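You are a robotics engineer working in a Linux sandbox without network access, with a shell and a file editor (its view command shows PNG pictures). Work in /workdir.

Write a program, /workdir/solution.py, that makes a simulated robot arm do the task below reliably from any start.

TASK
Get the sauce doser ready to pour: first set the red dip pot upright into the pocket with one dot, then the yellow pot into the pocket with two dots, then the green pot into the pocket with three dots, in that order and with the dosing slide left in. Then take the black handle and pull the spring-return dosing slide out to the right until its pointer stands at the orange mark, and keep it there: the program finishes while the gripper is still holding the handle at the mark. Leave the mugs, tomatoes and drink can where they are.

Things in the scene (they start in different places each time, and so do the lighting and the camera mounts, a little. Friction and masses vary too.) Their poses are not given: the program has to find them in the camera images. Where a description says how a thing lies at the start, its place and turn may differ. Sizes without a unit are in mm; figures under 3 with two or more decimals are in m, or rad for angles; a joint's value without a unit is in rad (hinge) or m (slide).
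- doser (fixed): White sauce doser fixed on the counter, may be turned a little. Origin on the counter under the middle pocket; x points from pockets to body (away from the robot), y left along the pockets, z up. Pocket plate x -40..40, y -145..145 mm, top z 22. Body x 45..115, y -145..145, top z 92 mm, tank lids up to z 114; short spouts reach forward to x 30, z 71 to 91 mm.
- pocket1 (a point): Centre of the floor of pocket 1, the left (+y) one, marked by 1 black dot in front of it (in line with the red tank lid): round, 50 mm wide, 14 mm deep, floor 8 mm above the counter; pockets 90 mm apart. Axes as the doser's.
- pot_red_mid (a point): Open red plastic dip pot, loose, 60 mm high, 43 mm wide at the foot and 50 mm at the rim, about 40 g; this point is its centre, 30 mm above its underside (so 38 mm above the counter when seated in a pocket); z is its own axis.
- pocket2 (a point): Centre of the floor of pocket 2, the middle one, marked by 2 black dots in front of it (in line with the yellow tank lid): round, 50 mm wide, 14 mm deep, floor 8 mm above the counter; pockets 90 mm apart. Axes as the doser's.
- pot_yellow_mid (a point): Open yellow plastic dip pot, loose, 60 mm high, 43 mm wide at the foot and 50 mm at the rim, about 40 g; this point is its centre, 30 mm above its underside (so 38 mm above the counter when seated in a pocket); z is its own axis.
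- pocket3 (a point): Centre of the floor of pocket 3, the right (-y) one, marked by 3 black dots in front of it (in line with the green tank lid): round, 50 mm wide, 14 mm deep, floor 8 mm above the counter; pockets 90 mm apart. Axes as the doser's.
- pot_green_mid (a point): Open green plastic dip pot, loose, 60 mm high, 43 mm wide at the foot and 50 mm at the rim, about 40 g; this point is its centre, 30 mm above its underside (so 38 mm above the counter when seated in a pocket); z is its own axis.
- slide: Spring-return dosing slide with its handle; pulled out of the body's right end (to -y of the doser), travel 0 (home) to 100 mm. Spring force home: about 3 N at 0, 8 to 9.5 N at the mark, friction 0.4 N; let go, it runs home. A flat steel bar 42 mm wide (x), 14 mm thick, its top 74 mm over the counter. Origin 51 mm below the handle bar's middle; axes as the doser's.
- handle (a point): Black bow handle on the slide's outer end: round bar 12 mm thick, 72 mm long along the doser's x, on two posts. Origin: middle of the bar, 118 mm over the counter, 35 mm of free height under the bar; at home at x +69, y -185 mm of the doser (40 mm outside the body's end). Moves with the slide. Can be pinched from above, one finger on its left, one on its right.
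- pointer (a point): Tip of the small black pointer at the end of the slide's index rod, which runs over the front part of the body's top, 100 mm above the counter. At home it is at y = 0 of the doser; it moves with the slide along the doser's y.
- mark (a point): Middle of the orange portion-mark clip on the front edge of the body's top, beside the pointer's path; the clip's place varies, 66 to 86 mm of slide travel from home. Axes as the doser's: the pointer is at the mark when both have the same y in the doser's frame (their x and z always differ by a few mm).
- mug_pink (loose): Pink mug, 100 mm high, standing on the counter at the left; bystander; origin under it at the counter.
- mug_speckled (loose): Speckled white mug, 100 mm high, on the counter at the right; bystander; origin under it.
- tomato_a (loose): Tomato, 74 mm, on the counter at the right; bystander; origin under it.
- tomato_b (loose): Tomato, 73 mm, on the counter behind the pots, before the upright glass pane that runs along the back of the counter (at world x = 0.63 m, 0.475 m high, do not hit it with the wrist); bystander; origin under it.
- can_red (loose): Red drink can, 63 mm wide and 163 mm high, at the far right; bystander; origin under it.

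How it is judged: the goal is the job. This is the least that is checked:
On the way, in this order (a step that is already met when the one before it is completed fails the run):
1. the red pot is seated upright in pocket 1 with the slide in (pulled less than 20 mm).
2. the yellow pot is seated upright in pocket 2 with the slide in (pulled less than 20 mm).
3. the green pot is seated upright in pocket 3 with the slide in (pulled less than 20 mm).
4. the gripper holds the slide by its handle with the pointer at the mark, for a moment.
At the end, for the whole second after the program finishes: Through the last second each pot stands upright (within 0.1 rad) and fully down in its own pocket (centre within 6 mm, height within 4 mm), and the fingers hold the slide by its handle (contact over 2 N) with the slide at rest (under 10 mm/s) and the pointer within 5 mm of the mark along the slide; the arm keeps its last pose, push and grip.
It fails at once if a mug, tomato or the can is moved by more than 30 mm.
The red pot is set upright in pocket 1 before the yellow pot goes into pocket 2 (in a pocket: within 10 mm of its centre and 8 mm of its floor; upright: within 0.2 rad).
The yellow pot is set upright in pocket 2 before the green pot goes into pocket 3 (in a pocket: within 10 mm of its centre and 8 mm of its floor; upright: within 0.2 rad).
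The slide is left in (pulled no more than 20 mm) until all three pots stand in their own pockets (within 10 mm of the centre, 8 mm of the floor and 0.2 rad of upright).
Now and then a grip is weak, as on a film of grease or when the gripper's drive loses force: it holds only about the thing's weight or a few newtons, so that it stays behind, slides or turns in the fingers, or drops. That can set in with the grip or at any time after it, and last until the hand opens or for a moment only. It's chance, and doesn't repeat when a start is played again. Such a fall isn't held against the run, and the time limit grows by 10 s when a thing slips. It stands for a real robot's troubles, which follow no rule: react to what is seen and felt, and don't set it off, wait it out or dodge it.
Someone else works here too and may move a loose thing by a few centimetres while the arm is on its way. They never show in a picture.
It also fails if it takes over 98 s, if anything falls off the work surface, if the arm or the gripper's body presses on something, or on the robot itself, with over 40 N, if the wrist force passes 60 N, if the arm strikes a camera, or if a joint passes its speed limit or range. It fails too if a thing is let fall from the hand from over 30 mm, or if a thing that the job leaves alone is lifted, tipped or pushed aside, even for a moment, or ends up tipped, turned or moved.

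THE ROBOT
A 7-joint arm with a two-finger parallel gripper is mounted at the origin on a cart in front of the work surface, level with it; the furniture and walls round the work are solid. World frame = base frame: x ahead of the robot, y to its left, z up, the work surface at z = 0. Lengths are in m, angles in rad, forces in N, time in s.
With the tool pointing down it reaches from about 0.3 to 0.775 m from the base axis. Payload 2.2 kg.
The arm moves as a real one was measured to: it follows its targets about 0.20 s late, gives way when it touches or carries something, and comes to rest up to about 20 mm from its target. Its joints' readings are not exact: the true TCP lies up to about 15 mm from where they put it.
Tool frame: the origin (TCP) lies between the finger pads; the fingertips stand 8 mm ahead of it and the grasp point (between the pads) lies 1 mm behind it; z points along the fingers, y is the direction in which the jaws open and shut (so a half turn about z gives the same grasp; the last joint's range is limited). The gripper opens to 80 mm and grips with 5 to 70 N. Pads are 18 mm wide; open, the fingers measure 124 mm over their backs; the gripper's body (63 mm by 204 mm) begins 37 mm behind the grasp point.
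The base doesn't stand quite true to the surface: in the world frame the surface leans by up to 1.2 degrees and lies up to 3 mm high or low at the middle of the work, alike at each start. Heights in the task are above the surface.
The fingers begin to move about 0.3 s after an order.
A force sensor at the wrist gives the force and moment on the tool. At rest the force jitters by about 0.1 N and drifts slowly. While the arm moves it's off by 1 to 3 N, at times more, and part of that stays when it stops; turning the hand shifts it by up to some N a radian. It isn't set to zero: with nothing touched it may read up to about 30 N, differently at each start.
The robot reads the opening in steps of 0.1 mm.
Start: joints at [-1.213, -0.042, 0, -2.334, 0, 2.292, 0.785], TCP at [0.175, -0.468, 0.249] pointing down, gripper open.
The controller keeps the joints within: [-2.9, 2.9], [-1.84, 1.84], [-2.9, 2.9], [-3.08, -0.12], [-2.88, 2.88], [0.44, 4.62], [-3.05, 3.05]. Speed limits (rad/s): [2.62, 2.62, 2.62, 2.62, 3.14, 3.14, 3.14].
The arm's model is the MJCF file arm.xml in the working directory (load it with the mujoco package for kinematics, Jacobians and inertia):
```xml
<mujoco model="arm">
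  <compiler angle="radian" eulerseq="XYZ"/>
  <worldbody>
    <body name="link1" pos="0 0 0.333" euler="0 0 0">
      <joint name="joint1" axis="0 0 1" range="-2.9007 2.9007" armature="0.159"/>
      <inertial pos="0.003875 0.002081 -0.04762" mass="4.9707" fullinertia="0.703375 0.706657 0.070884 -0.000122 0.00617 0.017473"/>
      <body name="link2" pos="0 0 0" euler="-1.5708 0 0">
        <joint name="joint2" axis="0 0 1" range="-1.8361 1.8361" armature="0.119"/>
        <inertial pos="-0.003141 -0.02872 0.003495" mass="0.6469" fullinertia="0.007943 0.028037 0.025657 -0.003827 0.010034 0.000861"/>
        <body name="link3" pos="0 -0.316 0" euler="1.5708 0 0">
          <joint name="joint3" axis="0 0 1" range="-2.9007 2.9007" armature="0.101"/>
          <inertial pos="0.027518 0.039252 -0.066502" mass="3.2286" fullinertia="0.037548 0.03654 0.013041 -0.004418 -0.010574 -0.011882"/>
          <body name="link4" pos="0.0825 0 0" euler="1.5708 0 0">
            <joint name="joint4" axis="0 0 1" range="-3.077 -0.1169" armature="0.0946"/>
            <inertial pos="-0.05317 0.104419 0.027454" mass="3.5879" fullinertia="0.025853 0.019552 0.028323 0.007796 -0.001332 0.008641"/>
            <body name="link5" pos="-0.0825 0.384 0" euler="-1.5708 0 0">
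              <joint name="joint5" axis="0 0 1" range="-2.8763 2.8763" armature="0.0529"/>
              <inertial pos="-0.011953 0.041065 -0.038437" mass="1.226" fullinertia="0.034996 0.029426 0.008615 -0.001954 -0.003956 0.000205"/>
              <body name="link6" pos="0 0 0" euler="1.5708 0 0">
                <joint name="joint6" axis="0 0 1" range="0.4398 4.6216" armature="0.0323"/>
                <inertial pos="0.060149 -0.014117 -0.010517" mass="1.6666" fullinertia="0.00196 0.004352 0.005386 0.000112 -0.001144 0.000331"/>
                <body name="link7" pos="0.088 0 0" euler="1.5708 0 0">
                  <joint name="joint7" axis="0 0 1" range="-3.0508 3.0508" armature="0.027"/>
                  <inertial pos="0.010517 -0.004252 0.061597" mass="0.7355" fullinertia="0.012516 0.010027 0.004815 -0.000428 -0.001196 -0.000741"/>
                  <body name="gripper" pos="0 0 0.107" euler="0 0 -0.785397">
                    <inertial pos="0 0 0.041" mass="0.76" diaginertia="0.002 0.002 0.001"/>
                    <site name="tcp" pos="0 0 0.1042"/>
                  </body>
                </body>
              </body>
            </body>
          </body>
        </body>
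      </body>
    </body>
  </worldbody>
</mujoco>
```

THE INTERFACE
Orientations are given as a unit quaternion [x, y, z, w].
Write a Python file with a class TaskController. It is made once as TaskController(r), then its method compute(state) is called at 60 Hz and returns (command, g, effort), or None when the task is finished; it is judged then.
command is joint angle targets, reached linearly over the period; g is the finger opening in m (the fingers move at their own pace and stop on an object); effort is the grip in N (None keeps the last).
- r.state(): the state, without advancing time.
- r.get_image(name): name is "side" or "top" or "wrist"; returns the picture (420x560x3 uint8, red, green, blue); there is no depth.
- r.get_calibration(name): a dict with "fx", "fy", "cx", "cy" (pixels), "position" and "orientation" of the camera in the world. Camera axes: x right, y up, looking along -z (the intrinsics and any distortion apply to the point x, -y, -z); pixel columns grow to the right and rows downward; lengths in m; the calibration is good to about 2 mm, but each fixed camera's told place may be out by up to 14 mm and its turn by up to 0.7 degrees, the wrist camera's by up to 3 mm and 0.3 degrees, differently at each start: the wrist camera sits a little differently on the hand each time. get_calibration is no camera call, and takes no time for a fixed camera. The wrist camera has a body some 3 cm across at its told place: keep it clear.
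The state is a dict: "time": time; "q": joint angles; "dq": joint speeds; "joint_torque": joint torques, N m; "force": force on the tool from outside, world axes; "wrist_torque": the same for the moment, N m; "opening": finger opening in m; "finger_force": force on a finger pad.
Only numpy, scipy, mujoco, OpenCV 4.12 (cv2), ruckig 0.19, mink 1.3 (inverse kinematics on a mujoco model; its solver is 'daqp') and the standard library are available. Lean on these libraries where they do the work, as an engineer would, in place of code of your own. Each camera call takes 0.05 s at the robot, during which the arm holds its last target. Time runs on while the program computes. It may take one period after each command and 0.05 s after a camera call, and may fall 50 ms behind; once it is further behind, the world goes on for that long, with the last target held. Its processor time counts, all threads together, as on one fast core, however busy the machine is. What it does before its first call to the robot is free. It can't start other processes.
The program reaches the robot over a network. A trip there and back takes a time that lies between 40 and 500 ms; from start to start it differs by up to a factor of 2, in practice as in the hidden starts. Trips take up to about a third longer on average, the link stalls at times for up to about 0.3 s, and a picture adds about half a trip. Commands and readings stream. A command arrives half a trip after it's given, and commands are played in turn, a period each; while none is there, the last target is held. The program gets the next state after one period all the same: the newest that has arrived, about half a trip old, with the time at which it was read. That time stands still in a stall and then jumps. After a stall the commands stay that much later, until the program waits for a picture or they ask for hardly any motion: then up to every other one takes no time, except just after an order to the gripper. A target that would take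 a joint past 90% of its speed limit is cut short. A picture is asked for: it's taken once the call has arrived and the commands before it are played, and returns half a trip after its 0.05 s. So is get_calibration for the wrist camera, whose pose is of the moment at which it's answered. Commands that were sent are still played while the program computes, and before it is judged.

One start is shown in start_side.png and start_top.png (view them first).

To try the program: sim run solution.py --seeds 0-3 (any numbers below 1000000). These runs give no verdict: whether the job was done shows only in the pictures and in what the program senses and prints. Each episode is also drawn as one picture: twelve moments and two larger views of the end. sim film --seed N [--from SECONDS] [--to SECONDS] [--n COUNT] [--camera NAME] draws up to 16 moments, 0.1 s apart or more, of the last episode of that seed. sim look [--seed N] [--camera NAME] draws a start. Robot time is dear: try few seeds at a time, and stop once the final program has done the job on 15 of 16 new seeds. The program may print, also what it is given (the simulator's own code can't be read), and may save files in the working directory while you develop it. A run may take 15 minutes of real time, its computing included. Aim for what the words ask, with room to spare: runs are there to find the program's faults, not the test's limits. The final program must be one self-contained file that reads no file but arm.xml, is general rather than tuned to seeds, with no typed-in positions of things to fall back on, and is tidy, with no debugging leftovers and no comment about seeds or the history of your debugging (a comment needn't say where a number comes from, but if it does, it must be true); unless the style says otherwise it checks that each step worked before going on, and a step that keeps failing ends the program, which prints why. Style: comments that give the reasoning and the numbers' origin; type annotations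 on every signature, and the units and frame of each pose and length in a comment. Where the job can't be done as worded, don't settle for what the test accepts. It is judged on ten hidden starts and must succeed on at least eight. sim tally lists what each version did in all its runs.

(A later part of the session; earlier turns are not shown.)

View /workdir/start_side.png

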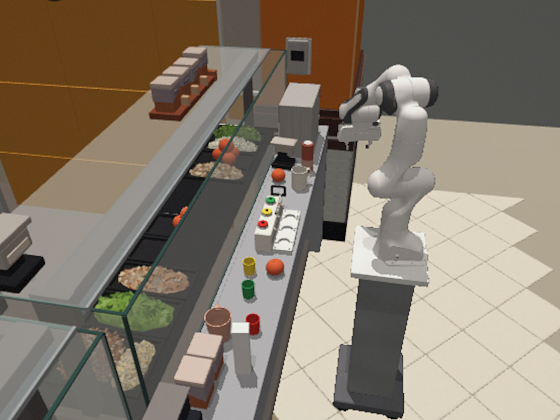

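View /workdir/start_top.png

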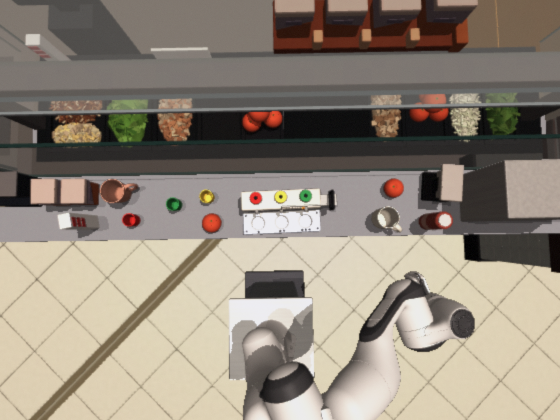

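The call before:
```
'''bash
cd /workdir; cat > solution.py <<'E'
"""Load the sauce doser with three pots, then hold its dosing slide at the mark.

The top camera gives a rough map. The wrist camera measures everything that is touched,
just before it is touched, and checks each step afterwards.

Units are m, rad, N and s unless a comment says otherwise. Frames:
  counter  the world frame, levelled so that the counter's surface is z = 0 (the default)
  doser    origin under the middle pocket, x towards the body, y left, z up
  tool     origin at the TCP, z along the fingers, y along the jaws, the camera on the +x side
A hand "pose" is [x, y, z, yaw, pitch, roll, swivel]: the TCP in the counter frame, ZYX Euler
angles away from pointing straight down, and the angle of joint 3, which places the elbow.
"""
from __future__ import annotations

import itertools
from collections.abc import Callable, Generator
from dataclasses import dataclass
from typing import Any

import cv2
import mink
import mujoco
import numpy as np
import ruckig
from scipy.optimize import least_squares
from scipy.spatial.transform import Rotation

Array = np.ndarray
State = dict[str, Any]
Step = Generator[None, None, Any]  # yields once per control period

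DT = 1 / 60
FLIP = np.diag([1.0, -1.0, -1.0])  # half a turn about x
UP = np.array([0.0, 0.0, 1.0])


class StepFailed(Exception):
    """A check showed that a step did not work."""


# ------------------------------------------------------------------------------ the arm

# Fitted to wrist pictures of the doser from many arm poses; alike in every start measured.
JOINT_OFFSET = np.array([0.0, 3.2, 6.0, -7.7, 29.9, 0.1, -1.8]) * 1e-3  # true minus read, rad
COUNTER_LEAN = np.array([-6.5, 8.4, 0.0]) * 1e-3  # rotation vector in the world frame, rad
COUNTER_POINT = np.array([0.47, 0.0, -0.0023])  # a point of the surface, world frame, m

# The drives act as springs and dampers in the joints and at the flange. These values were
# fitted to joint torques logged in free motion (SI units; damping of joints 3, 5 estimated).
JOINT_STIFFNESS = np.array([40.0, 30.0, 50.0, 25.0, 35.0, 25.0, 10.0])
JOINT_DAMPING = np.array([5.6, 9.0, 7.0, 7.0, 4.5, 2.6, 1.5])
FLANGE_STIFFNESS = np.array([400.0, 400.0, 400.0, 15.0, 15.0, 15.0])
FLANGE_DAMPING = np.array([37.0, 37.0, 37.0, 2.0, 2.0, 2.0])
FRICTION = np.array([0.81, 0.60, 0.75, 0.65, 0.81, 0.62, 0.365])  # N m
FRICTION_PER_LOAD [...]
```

View /tmp/a.png

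```text
0.4999239444732666
-0.6 [-0.54  0.66 -0.15 -1.67 -0.04  2.34 -2.99]
-0.3 [-0.68  0.67  0.   -1.66 -0.12  2.33 -2.99]
0 [-0.83  0.68  0.16 -1.65 -0.2   2.31 -2.99]
0.3 [-0.98  0.7   0.32 -1.63 -0.29  2.29 -2.99]
0.6 [-1.21  0.78  0.6  -1.62 -0.54  2.23 -2.86]
```

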